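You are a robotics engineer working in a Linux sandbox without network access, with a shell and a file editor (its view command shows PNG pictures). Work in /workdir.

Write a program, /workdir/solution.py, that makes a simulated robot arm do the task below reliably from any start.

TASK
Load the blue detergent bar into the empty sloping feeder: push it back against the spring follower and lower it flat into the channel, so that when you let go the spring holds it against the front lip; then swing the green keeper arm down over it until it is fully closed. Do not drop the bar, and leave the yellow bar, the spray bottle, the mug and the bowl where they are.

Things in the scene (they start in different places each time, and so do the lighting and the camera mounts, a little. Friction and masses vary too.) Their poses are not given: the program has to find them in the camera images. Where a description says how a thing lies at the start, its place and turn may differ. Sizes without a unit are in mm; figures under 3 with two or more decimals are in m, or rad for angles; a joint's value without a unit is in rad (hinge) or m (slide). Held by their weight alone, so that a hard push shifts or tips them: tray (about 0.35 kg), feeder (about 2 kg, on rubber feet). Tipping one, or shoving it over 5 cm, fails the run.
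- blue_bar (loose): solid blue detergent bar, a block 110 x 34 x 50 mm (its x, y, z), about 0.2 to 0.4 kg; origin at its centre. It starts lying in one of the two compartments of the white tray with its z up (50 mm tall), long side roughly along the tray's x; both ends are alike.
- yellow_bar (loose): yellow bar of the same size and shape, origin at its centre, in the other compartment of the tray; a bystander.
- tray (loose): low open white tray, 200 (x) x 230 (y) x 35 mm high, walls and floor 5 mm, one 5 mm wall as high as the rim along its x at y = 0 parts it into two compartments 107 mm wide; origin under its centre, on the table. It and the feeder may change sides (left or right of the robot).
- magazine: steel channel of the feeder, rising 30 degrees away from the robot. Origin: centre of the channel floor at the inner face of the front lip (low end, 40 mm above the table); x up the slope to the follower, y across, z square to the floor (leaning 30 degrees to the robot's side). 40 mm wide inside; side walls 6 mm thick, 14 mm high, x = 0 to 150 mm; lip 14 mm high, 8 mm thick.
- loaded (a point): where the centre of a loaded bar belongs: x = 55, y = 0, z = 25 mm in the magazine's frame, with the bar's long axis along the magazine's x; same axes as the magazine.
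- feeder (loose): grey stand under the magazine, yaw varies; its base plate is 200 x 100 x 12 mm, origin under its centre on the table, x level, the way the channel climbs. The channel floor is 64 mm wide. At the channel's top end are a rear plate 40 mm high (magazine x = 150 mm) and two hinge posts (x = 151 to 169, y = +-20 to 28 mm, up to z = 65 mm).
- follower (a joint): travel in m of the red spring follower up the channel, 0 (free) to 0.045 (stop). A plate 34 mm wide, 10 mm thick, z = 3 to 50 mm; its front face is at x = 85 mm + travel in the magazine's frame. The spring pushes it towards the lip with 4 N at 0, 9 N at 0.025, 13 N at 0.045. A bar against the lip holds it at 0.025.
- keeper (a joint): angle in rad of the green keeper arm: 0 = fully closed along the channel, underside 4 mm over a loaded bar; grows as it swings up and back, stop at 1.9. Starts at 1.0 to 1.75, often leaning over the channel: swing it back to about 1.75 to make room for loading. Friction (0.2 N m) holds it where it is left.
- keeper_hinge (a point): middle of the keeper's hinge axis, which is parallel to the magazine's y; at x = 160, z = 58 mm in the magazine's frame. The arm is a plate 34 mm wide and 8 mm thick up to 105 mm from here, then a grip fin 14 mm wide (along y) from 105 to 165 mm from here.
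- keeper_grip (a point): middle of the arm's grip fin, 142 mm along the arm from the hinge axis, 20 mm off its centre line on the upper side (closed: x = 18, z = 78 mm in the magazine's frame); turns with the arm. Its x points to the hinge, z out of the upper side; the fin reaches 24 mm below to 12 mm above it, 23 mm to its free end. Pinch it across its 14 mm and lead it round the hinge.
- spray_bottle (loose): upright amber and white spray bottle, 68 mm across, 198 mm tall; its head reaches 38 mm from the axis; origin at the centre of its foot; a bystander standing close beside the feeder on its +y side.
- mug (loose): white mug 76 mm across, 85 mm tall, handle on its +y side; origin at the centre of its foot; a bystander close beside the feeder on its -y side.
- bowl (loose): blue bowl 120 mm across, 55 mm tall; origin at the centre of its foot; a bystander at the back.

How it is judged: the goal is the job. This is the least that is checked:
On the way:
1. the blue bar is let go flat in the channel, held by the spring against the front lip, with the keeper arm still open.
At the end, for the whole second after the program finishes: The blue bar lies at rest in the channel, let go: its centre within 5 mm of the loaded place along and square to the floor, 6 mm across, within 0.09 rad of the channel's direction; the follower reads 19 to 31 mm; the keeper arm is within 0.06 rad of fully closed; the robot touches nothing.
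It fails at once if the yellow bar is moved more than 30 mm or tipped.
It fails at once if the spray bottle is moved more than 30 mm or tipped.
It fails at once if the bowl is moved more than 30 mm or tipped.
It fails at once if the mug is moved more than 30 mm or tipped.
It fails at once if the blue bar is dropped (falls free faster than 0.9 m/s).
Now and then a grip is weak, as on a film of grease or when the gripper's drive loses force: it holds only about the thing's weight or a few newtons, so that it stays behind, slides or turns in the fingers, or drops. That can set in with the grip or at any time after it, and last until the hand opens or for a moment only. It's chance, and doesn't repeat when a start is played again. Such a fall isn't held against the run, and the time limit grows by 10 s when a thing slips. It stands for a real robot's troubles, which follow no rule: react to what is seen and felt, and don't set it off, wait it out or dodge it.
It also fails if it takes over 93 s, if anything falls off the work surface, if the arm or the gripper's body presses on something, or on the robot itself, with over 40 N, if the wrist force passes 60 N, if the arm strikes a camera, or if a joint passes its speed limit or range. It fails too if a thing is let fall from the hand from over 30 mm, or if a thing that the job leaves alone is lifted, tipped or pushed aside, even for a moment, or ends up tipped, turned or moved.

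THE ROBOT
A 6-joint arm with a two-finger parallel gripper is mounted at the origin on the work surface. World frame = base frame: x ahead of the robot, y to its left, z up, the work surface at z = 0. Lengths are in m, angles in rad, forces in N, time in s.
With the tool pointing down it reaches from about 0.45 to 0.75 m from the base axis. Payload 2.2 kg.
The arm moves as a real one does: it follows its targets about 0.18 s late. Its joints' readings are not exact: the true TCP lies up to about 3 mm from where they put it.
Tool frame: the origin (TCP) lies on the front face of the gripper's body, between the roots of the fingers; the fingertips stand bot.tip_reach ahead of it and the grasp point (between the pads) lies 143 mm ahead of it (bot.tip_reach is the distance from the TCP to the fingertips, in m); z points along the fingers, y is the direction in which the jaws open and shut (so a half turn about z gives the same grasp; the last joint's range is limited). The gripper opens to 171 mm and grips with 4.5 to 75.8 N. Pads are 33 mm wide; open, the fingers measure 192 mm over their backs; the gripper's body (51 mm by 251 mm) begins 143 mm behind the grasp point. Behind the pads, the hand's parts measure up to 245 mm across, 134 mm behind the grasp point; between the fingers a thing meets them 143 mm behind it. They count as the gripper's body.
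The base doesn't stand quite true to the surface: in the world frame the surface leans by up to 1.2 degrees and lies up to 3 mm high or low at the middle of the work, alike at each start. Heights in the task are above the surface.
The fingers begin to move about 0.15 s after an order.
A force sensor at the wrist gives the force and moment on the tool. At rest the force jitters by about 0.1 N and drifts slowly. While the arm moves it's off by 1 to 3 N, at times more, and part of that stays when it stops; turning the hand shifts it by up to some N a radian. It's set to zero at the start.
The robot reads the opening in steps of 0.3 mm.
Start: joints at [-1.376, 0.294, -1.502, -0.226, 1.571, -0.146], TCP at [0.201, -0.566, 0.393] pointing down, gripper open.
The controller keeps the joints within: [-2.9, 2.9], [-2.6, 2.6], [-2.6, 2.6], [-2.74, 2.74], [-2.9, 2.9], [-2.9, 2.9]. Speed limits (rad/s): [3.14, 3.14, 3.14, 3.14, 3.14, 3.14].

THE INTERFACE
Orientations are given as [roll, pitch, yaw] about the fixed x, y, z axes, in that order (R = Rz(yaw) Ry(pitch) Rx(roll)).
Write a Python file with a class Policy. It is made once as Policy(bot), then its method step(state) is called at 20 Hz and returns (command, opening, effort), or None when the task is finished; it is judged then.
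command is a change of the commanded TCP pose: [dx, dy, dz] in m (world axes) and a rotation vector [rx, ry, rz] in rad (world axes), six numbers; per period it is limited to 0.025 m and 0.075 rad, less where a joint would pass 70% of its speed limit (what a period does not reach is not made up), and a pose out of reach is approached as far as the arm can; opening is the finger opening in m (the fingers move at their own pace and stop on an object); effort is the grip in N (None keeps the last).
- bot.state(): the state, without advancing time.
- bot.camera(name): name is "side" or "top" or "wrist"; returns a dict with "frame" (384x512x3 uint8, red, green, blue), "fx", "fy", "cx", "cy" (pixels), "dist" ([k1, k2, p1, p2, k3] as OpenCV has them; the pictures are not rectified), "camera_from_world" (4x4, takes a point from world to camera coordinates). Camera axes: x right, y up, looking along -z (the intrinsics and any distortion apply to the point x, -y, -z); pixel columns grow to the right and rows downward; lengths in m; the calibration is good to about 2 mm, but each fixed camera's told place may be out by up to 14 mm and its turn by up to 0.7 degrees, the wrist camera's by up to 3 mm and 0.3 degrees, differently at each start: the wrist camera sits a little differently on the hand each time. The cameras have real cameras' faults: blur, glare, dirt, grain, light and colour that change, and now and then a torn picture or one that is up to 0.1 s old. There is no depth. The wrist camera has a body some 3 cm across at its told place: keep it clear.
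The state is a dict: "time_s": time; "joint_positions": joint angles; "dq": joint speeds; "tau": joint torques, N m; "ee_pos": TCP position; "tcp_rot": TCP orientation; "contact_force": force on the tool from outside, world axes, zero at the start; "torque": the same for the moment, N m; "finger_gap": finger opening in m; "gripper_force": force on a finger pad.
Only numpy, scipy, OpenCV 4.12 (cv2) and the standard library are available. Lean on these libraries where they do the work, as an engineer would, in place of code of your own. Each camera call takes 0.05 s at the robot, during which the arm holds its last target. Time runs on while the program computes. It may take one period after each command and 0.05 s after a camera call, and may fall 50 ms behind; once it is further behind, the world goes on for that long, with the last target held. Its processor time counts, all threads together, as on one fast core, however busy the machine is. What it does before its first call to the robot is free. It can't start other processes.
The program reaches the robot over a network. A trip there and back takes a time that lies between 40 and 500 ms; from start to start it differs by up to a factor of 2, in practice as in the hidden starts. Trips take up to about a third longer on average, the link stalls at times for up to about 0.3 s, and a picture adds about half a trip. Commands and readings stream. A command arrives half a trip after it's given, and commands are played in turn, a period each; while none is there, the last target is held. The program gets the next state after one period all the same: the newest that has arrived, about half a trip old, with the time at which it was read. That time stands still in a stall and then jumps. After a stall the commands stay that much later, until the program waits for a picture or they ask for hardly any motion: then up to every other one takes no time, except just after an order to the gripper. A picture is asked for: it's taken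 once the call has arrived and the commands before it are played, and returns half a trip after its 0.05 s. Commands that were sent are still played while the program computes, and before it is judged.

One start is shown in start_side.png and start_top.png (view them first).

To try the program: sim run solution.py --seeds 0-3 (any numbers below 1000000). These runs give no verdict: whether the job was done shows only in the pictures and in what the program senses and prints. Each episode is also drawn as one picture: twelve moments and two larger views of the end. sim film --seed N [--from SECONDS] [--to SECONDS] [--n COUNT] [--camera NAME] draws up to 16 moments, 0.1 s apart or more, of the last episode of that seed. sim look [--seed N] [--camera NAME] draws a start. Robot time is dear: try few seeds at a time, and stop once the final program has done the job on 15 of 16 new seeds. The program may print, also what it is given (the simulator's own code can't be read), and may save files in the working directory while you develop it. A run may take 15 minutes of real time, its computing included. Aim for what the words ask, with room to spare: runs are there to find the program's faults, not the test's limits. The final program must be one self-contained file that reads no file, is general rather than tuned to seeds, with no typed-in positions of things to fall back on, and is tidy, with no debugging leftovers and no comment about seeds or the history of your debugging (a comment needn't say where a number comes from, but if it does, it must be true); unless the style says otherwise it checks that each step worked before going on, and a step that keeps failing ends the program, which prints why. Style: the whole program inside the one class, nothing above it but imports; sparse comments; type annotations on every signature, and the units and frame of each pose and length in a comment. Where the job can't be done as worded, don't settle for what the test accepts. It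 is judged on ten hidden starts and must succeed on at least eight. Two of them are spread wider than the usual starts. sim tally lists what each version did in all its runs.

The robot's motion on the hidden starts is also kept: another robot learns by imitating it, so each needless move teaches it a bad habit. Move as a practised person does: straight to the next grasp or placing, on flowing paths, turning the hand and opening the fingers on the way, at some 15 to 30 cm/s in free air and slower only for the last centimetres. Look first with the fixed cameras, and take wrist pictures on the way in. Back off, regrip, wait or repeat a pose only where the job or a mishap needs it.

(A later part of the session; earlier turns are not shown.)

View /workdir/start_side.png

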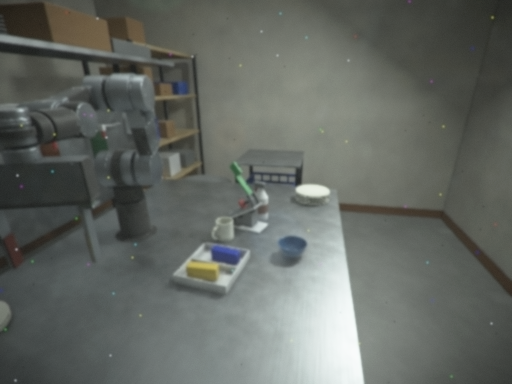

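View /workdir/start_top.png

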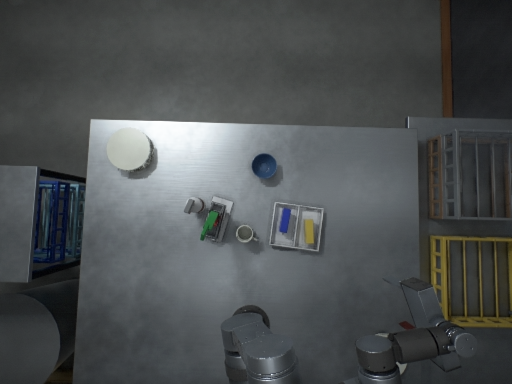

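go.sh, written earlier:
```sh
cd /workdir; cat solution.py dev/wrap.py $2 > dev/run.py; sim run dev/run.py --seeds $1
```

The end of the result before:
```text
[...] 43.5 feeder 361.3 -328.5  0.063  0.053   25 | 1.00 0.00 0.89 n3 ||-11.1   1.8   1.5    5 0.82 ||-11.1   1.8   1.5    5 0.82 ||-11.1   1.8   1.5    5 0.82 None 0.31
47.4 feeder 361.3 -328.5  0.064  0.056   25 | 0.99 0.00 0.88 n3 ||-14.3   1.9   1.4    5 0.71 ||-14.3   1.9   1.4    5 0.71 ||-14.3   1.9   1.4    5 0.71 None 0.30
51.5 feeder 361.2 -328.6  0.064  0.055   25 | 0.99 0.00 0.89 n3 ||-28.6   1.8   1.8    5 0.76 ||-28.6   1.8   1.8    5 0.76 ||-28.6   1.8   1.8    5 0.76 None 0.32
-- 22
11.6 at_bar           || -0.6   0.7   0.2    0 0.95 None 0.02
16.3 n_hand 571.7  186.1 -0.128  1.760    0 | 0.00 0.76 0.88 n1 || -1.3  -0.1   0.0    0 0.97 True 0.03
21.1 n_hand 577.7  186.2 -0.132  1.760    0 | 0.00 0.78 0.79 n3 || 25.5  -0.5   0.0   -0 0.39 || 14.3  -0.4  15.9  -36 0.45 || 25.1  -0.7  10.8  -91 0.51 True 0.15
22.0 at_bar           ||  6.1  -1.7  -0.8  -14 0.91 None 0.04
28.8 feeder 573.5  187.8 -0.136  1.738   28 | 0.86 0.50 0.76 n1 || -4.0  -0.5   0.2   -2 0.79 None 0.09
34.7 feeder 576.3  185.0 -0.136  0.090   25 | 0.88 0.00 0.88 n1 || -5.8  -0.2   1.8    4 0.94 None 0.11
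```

```bash
cd /workdir && sed -n 1,520p solution.py
```

```bash
cd /workdir && sed -n 520,1000p solution.py
```

```bash
cd /workdir && cat dev/rp.py dev/wrap.py dev/edit.py dev/go.sh dev/t_f.py dev/ov.py; ls data
```

```text
import itertools
from typing import Any, Callable, Generator, Optional, Sequence

import cv2
import numpy as np
from scipy.ndimage import convolve1d, map_coordinates
from scipy.optimize import least_squares
from scipy.spatial.transform import Rotation, Slerp


class Policy:
    """Opens the keeper, loads the blue bar against the spring follower and closes the keeper.

    Lengths are in m, angles in rad and forces in N unless marked otherwise. A pose is a 4x4 matrix,
    in the world frame unless marked otherwise. The hand frame has the tool's axes and its origin at
    the grasp point. The feeder vector is [x, y, z of the table under the lip (world), tilt about
    world x, tilt about world y, yaw, keeper angle, follower travel].
    """

    Motion = Generator[np.ndarray, None, Any]
    Part = tuple[int, np.ndarray]  # kind, 8 corners of a box (m, world)

    class Failure(Exception):
        """A step kept failing."""

    DT = 0.05
    GREEN, RED, BLUE, GREY, PLAIN = range(5)  # kinds of part; PLAIN ones only hide others
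    CUBE = np.array(list(itertools.product((0, 1), repeat=3)))
    EDGES = np.array([(a, b) for a in range(8) for b in range(a) if a ^ b in (1, 2, 4)])
    FACES = np.array([(0, 1, 3, 2), (4, 5, 7, 6), (0, 1, 5, 4), (2, 3, 7, 6), (0, 2, 6, 4), (1, 3, 7, 5)])

    GRASP_DEPTH = 0.143  # m, TCP to grasp point along tool z
    START = ((0.20075, -0.56552, 0.39296), -1.2300)  # first TCP target (m, world) and its yaw
    MOUNT = ((0.0838, -0.012, -0.2285), (2.0960, 2.0989, 0.2454))  # told camera: m, rotvec, hand frame
    SHOULDER, SIDE_LINK, WRIST_LINK, TOOL_LINK = 0.31922, 0.08745, 0.22244, 0.16347  # m, arm links
    UPPER_ARM, FOREARM = 0.31466, 0.28718  # m
    SPAN = (0.178, 0.585)  # m, shoulder to joint 4, short of the elbow's limit and of full stretch
    TABLE = (-0.005, -0.014, -0.012)  # height (m) at world x = 0.55, y = 0; tilt about world x and y

    FAST, MEDIUM, SLOW = 0.28, 0.12, 0.05  # m/s
    TURN, JOINT_SPEED = 0.9, 1.5  # rad/s
    BAR_GRIP, FIN_GRIP = 25.0, 8.0  # light enough for the pads to slide before a jam does harm
    NODS = np.radians((0, 5, 10, 15))
    BAR_GAP, FIN_GAP = 0.046, 0.040  # m, finger openings on the way in and out

    def __init__(self, bot: Any) -> None:
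        self.bot = bot
        self.state: dict = {}
        self.opening, self.effort = self.FIN_GAP, self.FIN_GRIP
        self.target = self.upright(np.subtract(self.START[0], (0, 0, self.GRASP_DEPTH)), self.START[1], 0)
        self.mount_error = np.zeros(3)  # m, hand frame
        self.feeder = np.zeros(8)
        self.feeder_known = False  # measured with the wrist camera
        self.bar = np.eye(4)  # where the bar was last seen
        self.bar_disturbed = False
        self.held = np.eye(4)  # bar in the hand frame
        self.nod = 0.0  # nose-down pitch of the bar on its way into the channel
        self.job = self.run()

    def step(self, state: dict) -> Optional[tuple[np.ndarray, float, float]]:
        self.state = state
        try:
            return next(self.job), self.opening, self.effort
        except StopIteration:
            print("Done: the bar is loaded and the keeper closed.")
        except self.Failure as why:
            print(f"Stopped: {why}.")
        return None

    # ---------------------------------------------------------------- the job

    def run(self) -> Motion:
        self.survey()
        yield from self.open_keeper()
        for _ in range(5):
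            if (yield from self.pick()) and (yield from self.load()):
                break
            yield from self.find_bar()
        else:
            raise self.Failure("the bar could not be loaded")
        yield from self.close_keeper()

    def open_keeper(self) -> Motion:
        if self.plan_grip(may_swing=True)[2] <= self.feeder[6]:
            return
        above = self.at_fin(self.feeder[6], 0.07)
        via = above[:3, 3] + 0.12 * self.unit(self.target[:3, 3] - above[:3, 3])
        yield from self.move(self.through([(*via[:2], above[2, 3])], above))
        yield from self.look_at_feeder()
        for attempt in range(4):
            angle = self.plan_grip(may_swing=True)[2]
            if angle <= self.feeder[6] + 0.03:
                return
            if attempt:
                print(f"The keeper only opened to {self.feeder[6]:.2f} rad.")
            if attempt < 3:
                yield from self.swing(angle + 0.015)
                yield from self.move([(self.at_fin(angle, 0.045, -0.08, 0.4), self.FAST * 0.7)])
                yield from self.look_at_feeder()
        raise self.Failure("the keeper would not open")

    def close_keeper(self) -> Motion:
        for _ in range(4):
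            yield from self.swing(-0.06)
            yield from self.move([(self.at_fin(0, 0.07), self.FAST * 0.7)])
            yield from self.look_at_feeder(with_bar=True)
            if not self.bar_is_loaded():
                raise self.Failure("the bar came out of its place under the keeper")
            if self.feeder[6] < 0.04:
                return
            print(f"The keeper only closed to {self.feeder[6]:.2f} rad.")
        raise self.Failure("the keeper would not close")

    def swing(self, angle: float) -> Motion:
        """Pinches the fin lightly, so that it can pivot between the pads, and leads it round the hinge."""
        start = self.feeder[6]
        self.opening, self.effort = self.FIN_GAP, self.FIN_GRIP
        yield from self.move([(self.at_fin(start), self.MEDIUM * 1.3)])
        free = yield from self.grip(self.FIN_GRIP)
        if self.holding(0.014):
            arc = np.linspace(start, angle, int(abs(angle - start) / 0.06) + 2)[1:]
            across = self.magazine()[:3, 1]
            yield from self.move([(self.at_fin(a), 0.16 if abs(a - angle) > 0.12 else self.SLOW) for a in arc],
                                 lambda: np.linalg.norm(self.force() - free) > 20 or not self.holding(0.014),
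                                 drift=lambda: 0.0004 * across * ((self.force() - free) @ across))
            yield from self.hold(3)
        yield from self.release(self.FIN_GAP)

    def pick(self) -> Motion:
        self.opening = self.BAR_GAP
        above = self.reachable(self.bar @ self.plan_grip()[0] @ self.pose((0, 0, -0.08)))
        yield from self.move(self.through(self.way_past_feeder(above), above))
        yield from self.look_at_bar()
        if abs(self.bar[2, 1]) > 0.7:
            yield from self.stand_bar_up()
            return False
        grip, self.nod, _ = self.plan_grip()
        if not (yield from self.reach_for(self.bar @ grip)):
            return False
        yield from self.grip(self.BAR_GRIP)
        self.held = np.linalg.inv(self.hand()) @ self.bar
        self.held = self.pose((self.held[0, 3], 0, self.held[2, 3]), (0, self.pitch(self.held), 0)) @ self.pose(turn=(np.pi, 0, 0))
        if not self.holding(0.034):
            print("The fingers did not close on the bar.")
        return self.holding(0.034)

    def reach_for(self, grasp: np.ndarray) -> Motion:
        if self.bar_disturbed and not self.in_channel() and self.crowds_feeder(grasp):
            raise self.Failure("the bar lies too close to the feeder and the bottle to be gripped")
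        free = self.force()
        clear = yield from self.move([(grasp @ self.pose((0, 0, -0.03)), self.FAST * 0.6), (grasp, self.MEDIUM * 0.7)],
                                     lambda: np.linalg.norm(self.force() - free) > 12)
        if not clear:
            print("The fingers met something on the way to the bar.")
            yield from self.move([(grasp @ self.pose((0, 0, -0.04)), self.MEDIUM)], blend=0.1)
        return clear

    def stand_bar_up(self) -> Motion:
        """Takes a fallen bar by its ends and rolls it past its tipping point onto its narrow side."""
        print("The bar lies on its side.")
        centre, heading = self.bar[:3, 3], np.arctan2(self.bar[1, 0], self.bar[0, 0])
        base = self.wrist_joint(self.target)[0]
        yaw = heading - np.copysign(np.pi / 2, np.sin(heading - base))
        leans = np.linspace(0.66, -0.66, 7)
        roll = np.array([self.upright(centre + (0, 0, 0.03), yaw, lean) for lean in leans])
        grasp, end = self.shifted(roll[0], (0, 0, -0.023)), self.shifted(roll[-1], (0, 0, -0.014))
        span, joints = self.span(roll), self.arm_joints(roll)
        if span.min() < 0.17 or span.max() > 0.597 or joints[:, 3].min() < -2.65 or any(map(self.crowds_feeder, roll)):
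            raise self.Failure("there is no room to stand the fallen bar up")
        self.opening = 0.13
        yield from self.move([(self.shifted(grasp @ self.pose((0, 0, -0.03)), (0, 0, 0.04)), self.FAST)])
        if (yield from self.reach_for(grasp)):
            yield from self.grip(self.BAR_GRIP)
            if self.holding(0.11):
                yield from self.move([(pose, self.MEDIUM) for pose in roll] + [(end, self.SLOW)])
                yield from self.hold(4)
            yield from self.release(0.13)
        yield from self.move([(self.shifted(self.target, (0, 0, 0.06)), self.MEDIUM),
                              (self.reachable(self.upright(centre + (0, 0, 0.11), heading, 0)), self.FAST)])

    def load(self) -> Motion:
        """Takes the gripped bar into the channel and lets it go; False if it has to be gripped anew."""
        if self.behind_lip():
            along, _, up = self.magazine()[:3, :3].T
            yield from self.move([(self.shifted(self.target, 0.01 * along + 0.003 * up), 0.03)])
            yield from self.hold(6)
            seated = yield from self.feel_for_floor()
        else:
            seated = (yield from self.carry()) and (yield from self.push_in())
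        if not seated:
            return False
        yield from self.move([(self.shifted(self.target, -0.01 * self.magazine()[:3, 0]), 0.04)], blend=0.2)
        yield from self.hold(2)
        yield from self.release(self.BAR_GAP)
        yield from self.move([(self.target @ self.pose((0, 0, -0.025)), self.MEDIUM),
                              (self.reachable(self.target @ self.pose((0, 0, -0.075))), self.FAST),
                              (self.at_fin(self.feeder[6], 0, -0.075, 0.4), self.FAST)])
        yield from self.look_at_feeder(with_bar=True)
        if not self.bar_is_loaded():
            print("The bar does not lie flat against the lip.")
        return self.bar_is_loaded()

    def carry(self) -> Motion:
        start, hover = self.target, self.holding_at(self.load_path(self.nod)[0])
        if self.in_channel():
            way = [(hover, self.MEDIUM)]
        else:
            lifted = self.reachable(self.shifted(start, (0, 0, 0.06)))
            way = [(lifted, self.FAST * 0.6)] + self.through(self.gates(hover, self.bar), hover, lifted)

        def failing_early() -> bool:
            return self.grip_is_weak() and np.linalg.norm(self.target[:3, 3] - start[:3, 3]) < 0.16

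        if (yield from self.move(way, lambda: not self.holding(0.034) or failing_early())):
            return True
        print("The grip on the bar gave way.")
        if self.holding(0.034):
            free = self.force()
            yield from self.move([(self.shifted(start, (0, 0, 0.03)), self.FAST * 0.7), (start, self.MEDIUM * 0.6)],
                                 lambda: not self.holding(0.034) or (self.force() - free)[2] > 9)
        return False

    def push_in(self) -> Motion:
        """Pushes the follower back with the bar's nose and lowers the bar between the walls."""
        for _ in range(3):
            seen = yield from self.look_in_hand()
            if not (seen and self.grip_will_do()) or self.grip_is_weak():
                print("The bar is slipping in the fingers.")
                break
            axes, free = self.magazine()[:3, :3], self.force()

            def felt() -> np.ndarray:
                return (self.force() - free) @ axes

            def sliding() -> bool:
                x, _, z = self.nose()
                return x > 0.097 and z > 0.009 and -felt()[0] < 0.55 * (4 + 200 * (x - 0.085))

            def centring() -> np.ndarray:
                x, y, _ = self.nose()
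                return -2 * y * axes[:, 1] * (x > 0.084)  # the spring bends the arm sideways too

            hover, ready, pushed, level, low = map(self.holding_at, self.load_path(self.nod))
            if (yield from self.move([(ready, self.MEDIUM), (pushed, self.SLOW), (level, 0.03), (low, 0.03)],
                                     lambda: sliding() or felt()[2] > 13 or not self.holding(0.034), drift=centring)):
                if not (yield from self.feel_for_floor()):
                    return False
            elif felt()[2] <= 13:
                print("The spring pushed the bar through the fingers.")
                self.held = self.held @ self.pose((min(0.087 - self.nose()[0], 0), 0, 0))
                break
            if self.nose()[2] < 0.006:
                return True
            print("The bar caught on the channel's rim.")
            yield from self.move([(pushed, self.SLOW), (ready, self.MEDIUM), (hover, self.MEDIUM)])
        if self.holding(0.034):
            yield from self.rest_on_lip()
        return False

    def feel_for_floor(self) -> Motion:
        """Lowers the bar until it meets something; the arm is stiff this way, so it goes slowly."""
        up, before = self.magazine()[:3, 2], self.force()
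        height = (np.linalg.inv(self.loaded()) @ self.target @ self.held)[2, 3]
        way = [(self.shifted(self.target, -max(height - 0.006, 0) * up), 0.015),
               (self.shifted(self.target, -(height + 0.005) * up), 0.004)]
        if (yield from self.move(way, lambda: (self.force() - before) @ up > 3, blend=0.1)):
            print("The bar was not felt to reach the channel's floor.")
            return False
        yield self.command(self.shifted(self.target, 0.0006 * up))
        return True

    def rest_on_lip(self) -> Motion:
        """Sets the bar down for a new grip, its nose on the channel's floor and its tail on the lip."""
        rest = self.nose_at(0.073, -0.002, 0.19)
        pitch = self.pitch(np.linalg.inv(self.target @ self.held) @ self.magazine() @ rest)
        rest = rest @ self.pose(turn=(0, np.clip(pitch, -0.3, 0.3) - pitch, 0))
        goal = self.reachable(self.holding_at(rest))
        for way, limit in (((self.shifted(goal, 0.01 * self.magazine()[:3, 2]), self.SLOW), 15), ((goal, 0.008), 5)):
            free = self.force()
            if not (yield from self.move([way], lambda: np.linalg.norm(self.force() - free) > limit, blend=0.2)):
                break

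    def find_bar(self) -> Motion:
        """After a mishap: lets go, draws the hand back and looks for the bar."""
        self.bar_disturbed = True
        yield from self.release(self.BAR_GAP)
        rise = np.clip(0.17 - self.target[2, 3], 0, 0.07)
        yield from self.move([(self.reachable(self.target @ self.pose((0, 0, -rise))), self.MEDIUM)])
        for _ in range(2):
            yield from self.hold(6)
            if any(self.spot_bar(self.picture(name)) for name in ("wrist", "top", "side")):
                return self.resync()
            yield from self.move([(self.reachable(self.shifted(self.target, (0, 0, 0.38 - self.target[2, 3]))), self.FAST)])
        raise self.Failure("no camera shows the blue bar")

    def holding(self, width: float) -> bool:
        return abs(self.state["finger_gap"] - width) < 0.004

    def grip_is_weak(self) -> bool:
        return self.state["gripper_force"] < 0.7 * self.effort

    def holding_at(self, bar: np.ndarray) -> np.ndarray:
        """Hand pose that brings the held bar to a pose given in the magazine's frame."""
        return self.magazine() @ bar @ np.linalg.inv(self.held)

    def nose(self) -> np.ndarray:
        """The held bar's lower leading edge (m) in the magazine's frame."""
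        return (np.linalg.inv(self.magazine()) @ self.hand() @ self.held @ (0.055, 0, -0.025, 1))[:3]

    def bar_offset(self) -> np.ndarray:
        """The bar as last seen, in the frame of its loaded place."""
        return np.linalg.inv(self.loaded()) @ self.bar

    def in_channel(self) -> bool:
        return bool(np.all(abs(self.bar_offset()[:3, 3]) < (0.09, 0.03, 0.06)))

    def behind_lip(self) -> bool:
        return bool(np.all(abs(self.bar_offset()[:3, 3]) < (0.008, 0.008, 0.018)))

    def bar_is_loaded(self) -> bool:
        offset = self.bar_offset()
        return bool(np.all(abs(offset[:3, 3]) < (0.006, 0.006, 0.006))) and abs(self.pitch(offset)) < 0.09

    # ---------------------------------------------------------------- planning

    def plan_grip(self, may_swing: bool = False) -> tuple[np.ndarray, float, float]:
        """Chooses the hand's pose in the bar's frame, the bar's nose-down pitch and the keeper angle.

        Close to the base the elbow cannot fold enough for a hand square to the channel, and a hand
        leaning further forward brings the wrist camera near the open keeper.
        """
        options = list(itertools.product((0, 0.01, 0.02, 0.028, 0.035), np.radians(np.arange(4, 25, 2))))
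        grips = np.array([self.pose((x, 0, 0.014 + x / 8), (0, lean, 0)) @ self.pose(turn=(np.pi, 0, 0))
                          for x, lean in options])
        lifted = self.shifted(self.bar, (0, 0, 0.03))
        cost = np.array([x * 0.25 + lean * 0.004 for x, lean in options])
        cost += 2 * np.maximum(self.span(lifted @ grips) - self.SPAN[1], 0)
        now = self.feeder[6]
        angles = [(now, 0.0)] if now > 1.62 or not may_swing else []
        angles += [(1.77, 0.004), (1.86, 0.005)] if may_swing else []
        plans = []
        for nod, (angle, effort) in itertools.product(self.NODS, angles):
            folded, near = self.shortfalls(grips, nod, angle)
            total = cost + effort + 0.003 * nod + folded + 400 * folded ** 2 + near + 100 * near ** 2
            plans.append((total.min(), total.argmin(), nod, angle))
        _, best, nod, angle = min(plans)
        return grips[best], nod, angle

    def shortfalls(self, grips: np.ndarray, nod: float, angle: float) -> tuple[np.ndarray, np.ndarray]:
        """For each grip, how far (m) loading eats into the elbow's margin and the margin round the keeper."""
        path = self.load_path(nod)[:3] + [self.nose_at(0.118, 0.012, 0), self.nose_at(0.113, 0, 0)]
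        bars = np.array([a + (b - a) * u for a, b in zip(path, path[1:]) for u in (0, 0.33, 0.67, 1)])
        hands = self.magazine() @ bars[:, None] @ grips
        return (np.maximum(self.SPAN[0] - self.span(hands), 0).max(0),
                np.maximum(0.026 - self.keeper_clearance(hands, angle), 0).max(0))

    def grip_will_do(self) -> bool:
        """Whether the bar can be loaded as it now sits in the hand; picks the pitch to do it with."""
        grip = np.linalg.inv(self.held)
        trials = [(np.hstack(self.shortfalls(grip[None], nod, self.feeder[6])), nod) for nod in self.NODS]
        (folded, near), self.nod = min(trials, key=lambda trial: trial[0] @ (2, 1) + 0.003 * abs(trial[1] - self.nod))
        return folded < 0.011 and near < 0.018 and abs(grip[0, 3]) < 0.045 and 0.005 < grip[2, 3] < 0.027

    def load_path(self, nod: float) -> list[np.ndarray]:
        """Bar poses in the magazine's frame: hovering, before the follower, pushed, level, almost down.

        The push goes past the 0.110 m that the bar needs, since the arm gives some 5 mm under the spring.
        """
        return [self.nose_at(*point) for point in ((0.062, 0.062, nod), (0.076, 0.031, nod), (0.122, 0.025, nod / 3),
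                                                   (0.122, 0.012, 0), (0.122, 0.006, 0))]

    def nose_at(self, x: float, z: float, nod: float) -> np.ndarray:
        """Bar pose in the magazine's frame with its lower leading edge at x, z (m) and its tail raised."""
        return self.pose((x, 0, z), (0, nod, 0)) @ self.pose((-0.055, 0, 0.025))

    def keeper_clearance(self, hands: np.ndarray, angle: float) -> np.ndarray:
        """Gap (m) between the keeper's fin and the wrist camera or the gripper's body."""
        outline = np.array([(x, 0, z, 1) for x in (-0.165, -0.135, -0.105) for z in (-0.004, 0.014, 0.032)])
        points = np.linalg.inv(hands) @ self.keeper(self.feeder, angle) @ outline.T
        x, z = points[..., 0, :], points[..., 2, :]
        camera = np.hypot(x - self.MOUNT[0][0], z - self.MOUNT[0][2]) - 0.015
        body = np.hypot(np.maximum(x - 0.0255, 0), np.maximum(z + 0.134, 0))
        return np.minimum(camera, body + 0.008).min(-1)

    def crowds_feeder(self, hand: np.ndarray) -> bool:
        """Whether the gripper's body or camera is where the keeper and the bottle beside it stand."""
        outline = [(x, y, -0.134, 1) for x in (-0.026, 0.026) for y in np.linspace(-0.125, 0.125, 6)] + [(*self.MOUNT[0], 1)]
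        x, y, z, _ = np.linalg.inv(self.stand(self.feeder)) @ hand @ np.transpose(outline)
        return bool(np.any((abs(x - 0.11) < 0.08) & (abs(y - 0.06) < 0.09) & (z < np.where(y < 0.04, 0.35, 0.205))))

    def wrist_joint(self, hand: np.ndarray) -> tuple[np.ndarray, ...]:
        """Base angle, joint 4's reach and height (m) from the shoulder, and the wrist link's elevation."""
        axis = hand[..., :3, 2]
        wrist = hand[..., :3, 3] - (self.GRASP_DEPTH + self.TOOL_LINK) * axis
        x, y = wrist[..., 0], wrist[..., 1]
        base = np.arctan2(y, x) - np.arcsin(np.minimum(self.SIDE_LINK / np.hypot(x, y), 1))
        link = self.unit(np.cross(axis, np.stack([-np.sin(base), np.cos(base), 0 * base], -1)))
        x, y, z = np.moveaxis(wrist - self.WRIST_LINK * link, -1, 0)
        return base, x * np.cos(base) + y * np.sin(base), z - self.SHOULDER, np.arcsin(link[..., 2])

    def span(self, hand: np.ndarray) -> np.ndarray:
        """Distance (m) from the shoulder to joint 4 for one hand pose or an array of them."""
        return np.hypot(*self.wrist_joint(hand)[1:3])

    def arm_joints(self, hands: np.ndarray) -> np.ndarray:
        """The first four joint angles for an array of hand poses."""
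        base, reach, height, elevation = self.wrist_joint(hands)
        a, b = self.UPPER_ARM, self.FOREARM
        elbow = np.arccos(np.clip((reach ** 2 + height ** 2 - a * a - b * b) / (2 * a * b), -1, 1))
        shoulder = np.arctan2(reach, height) - np.arctan2(b * np.sin(elbow), a + b * np.cos(elbow))
        return np.stack([base, shoulder, -elbow, np.pi / 2 - elevation - shoulder - elbow], -1)

    def reachable(self, hand: np.ndarray) -> np.ndarray:
        """The pose pitched about the grasp point by as little as keeps the elbow within its range."""
        pitch = np.linspace(-0.6, 0.6, 121)
        turns = np.tile(np.eye(4), (len(pitch), 1, 1))
        turns[:, :3, :3] = Rotation.from_euler("y", pitch).as_matrix()
        span = self.span(hand @ turns)
        excess = np.abs(span - np.clip(span, self.SPAN[0] + 0.012, self.SPAN[1] - 0.012))
        return hand @ turns[np.argmin(100 * excess + np.abs(pitch))]

    def through(self, points: Sequence, goal: np.ndarray, start: Optional[np.ndarray] = None) -> list:
        """Waypoints through points (m, world) to a pose, with the hand's turn spread along the way."""
        start = self.target if start is None else start
        lengths = np.cumsum(np.linalg.norm(np.diff([start[:3, 3], *points, goal[:3, 3]], axis=0), axis=1)) + 1e-9
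        turn = Slerp((0, lengths[-1]), Rotation.from_matrix([start[:3, :3], goal[:3, :3]]))
        poses = [self.reachable(self.pose(point, turn(length).as_rotvec())) for point, length in zip(points, lengths)]
        return [(pose, self.FAST) for pose in poses + [goal]]

    def gates(self, hand: np.ndarray, outside: np.ndarray) -> list[np.ndarray]:
        """Points (m, world) that lead from the side of `outside`, over the bottle or mug, to `hand` at the feeder."""
        stand = self.stand(self.feeder)
        along, side = (np.linalg.inv(stand) @ hand)[0, 3], (np.linalg.inv(stand) @ outside)[1, 3]
        height = 0.30 if side > 0 else 0.19
        return [(stand @ (along, np.sign(side) * y, height, 1))[:3] for y in (0.19, 0.035) if y < abs(side)]

    def way_past_feeder(self, goal: np.ndarray) -> list[np.ndarray]:
        """Points (m, world) that keep the empty hand above the keeper and the bottle on its way to `goal`."""
        stand = self.stand(self.feeder)
        start, end = ((np.linalg.inv(stand) @ pose)[:3, 3] for pose in (self.target, goal))
        points = []
        for y, height in sorted(((-0.06, 0.37), (0.06, 0.37), (0.19, 0.26)), reverse=start[1] > end[1]):
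            share = (y - start[1]) / (end[1] - start[1] + 1e-9)
            if 0 < share < 1:
                point = start + share * (end - start)
                points.append((stand @ (*point[:2], max(point[2], height), 1))[:3])
        return points

    def at_fin(self, angle: float, up: float = 0.0, ahead: float = 0.0, lean: float = 0.2) -> np.ndarray:
        """Hand pose high on the fin, where the fingertips clear the bar, offset (m) in the stand's frame."""
        stand = self.stand(self.feeder)
        point = (np.linalg.inv(stand) @ self.keeper(self.feeder, angle) @ (-0.142, 0, 0.03, 1))[:3]
        return self.reachable(stand @ self.upright(point + (ahead, 0, up), 0, lean))

    # ---------------------------------------------------------------- motion

    def move(self, waypoints: list, stop: Optional[Callable[[], bool]] = None, blend: float = 0.4,
             drift: Optional[Callable[[], np.ndarray]] = None) -> Motion:
        """Flows through (hand pose, speed) pairs, rounding corners over `blend` s. False if stopped.

        `drift` gives a velocity (m/s, world) that is added to the path's.
        """
        poses = np.array([self.target] + [pose for pose, _ in waypoints])
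        first = Rotation.from_matrix(poses[0, :3, :3])
        knots = np.c_[poses[:, :3, 3], (Rotation.from_matrix(poses[:, :3, :3]) * first.inv()).as_rotvec()]
        speeds = np.repeat([speed for _, speed in waypoints], 8)
        knots = np.array([np.interp(np.arange(len(speeds) + 1) / 8, range(len(poses)), column) for column in knots.T]).T

        def to_pose(knot: np.ndarray) -> np.ndarray:
            return self.pose(knot[:3], knot[3:]) @ self.pose(turn=first.as_rotvec())

        # Commands beyond the joints' speed limits would be cut short, so the timing allows for them.
        legs, turns = np.diff(knots, axis=0), np.diff(self.arm_joints(np.array([to_pose(k) for k in knots])), axis=0)
        lasts = np.max([np.linalg.norm(legs[:, :3], axis=1) / speeds, np.linalg.norm(legs[:, 3:], axis=1) / self.TURN,
                        abs(turns).max(1) / self.JOINT_SPEED], axis=0)
        times = np.r_[0, np.cumsum(lasts + 1e-6)]
        half = round(blend / self.DT / 2)
        ticks = np.arange(1 - half, np.ceil(times[-1] / self.DT) + half + 1) * self.DT
        kernel = np.hanning(2 * half + 3)[1:-1]
        line = np.array([np.interp(ticks, times, column) for column in knots.T]).T
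        offset, pressing = np.zeros(3), 0
        for point in convolve1d(line, kernel / kernel.sum(), axis=0, mode="nearest"):
            if stop and stop():
                return False
            pressing = pressing + 1 if np.linalg.norm(self.force()) > 40 else 0
            if pressing > 6:
                raise self.Failure("the hand ran into something")
            if drift:
                offset += self.DT * drift()
            yield self.command(self.shifted(to_pose(point), offset))
        return True

    def command(self, hand: np.ndarray) -> np.ndarray:
        old, new = (pose @ (0, 0, -self.GRASP_DEPTH, 1) for pose in (self.target, hand))
        turn = Rotation.from_matrix(hand[:3, :3] @ self.target[:3, :3].T).as_rotvec()
        self.target = hand
        return np.r_[(new - old)[:3], turn]

    def hold(self, periods: int) -> Motion:
        for _ in range(periods):
            yield np.zeros(6)

    def resync(self) -> None:
        """Adopts the resting arm's pose as the target if the two have come apart."""
        self.state = self.bot.state()
        error = np.linalg.inv(self.target) @ self.hand()
        apart = np.linalg.norm(error[:3, 3]) > 0.004 or Rotation.from_matrix(error[:3, :3]).magnitude() > 0.015
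        if apart and np.abs(self.state["dq"]).max() < 0.03:
            print("The arm is off its target; going on from where it is.")
            self.target = self.hand()

    def grip(self, effort: float) -> Motion:
        """Closes the fingers until they have stopped; returns the wrist force from before they touched."""
        self.opening, self.effort = 0.0, effort
        start = last = self.state["finger_gap"]
        free = self.force()
        for _ in range(40):
            seen = self.state["time_s"]
            yield np.zeros(6)
            gap = self.state["finger_gap"]
```

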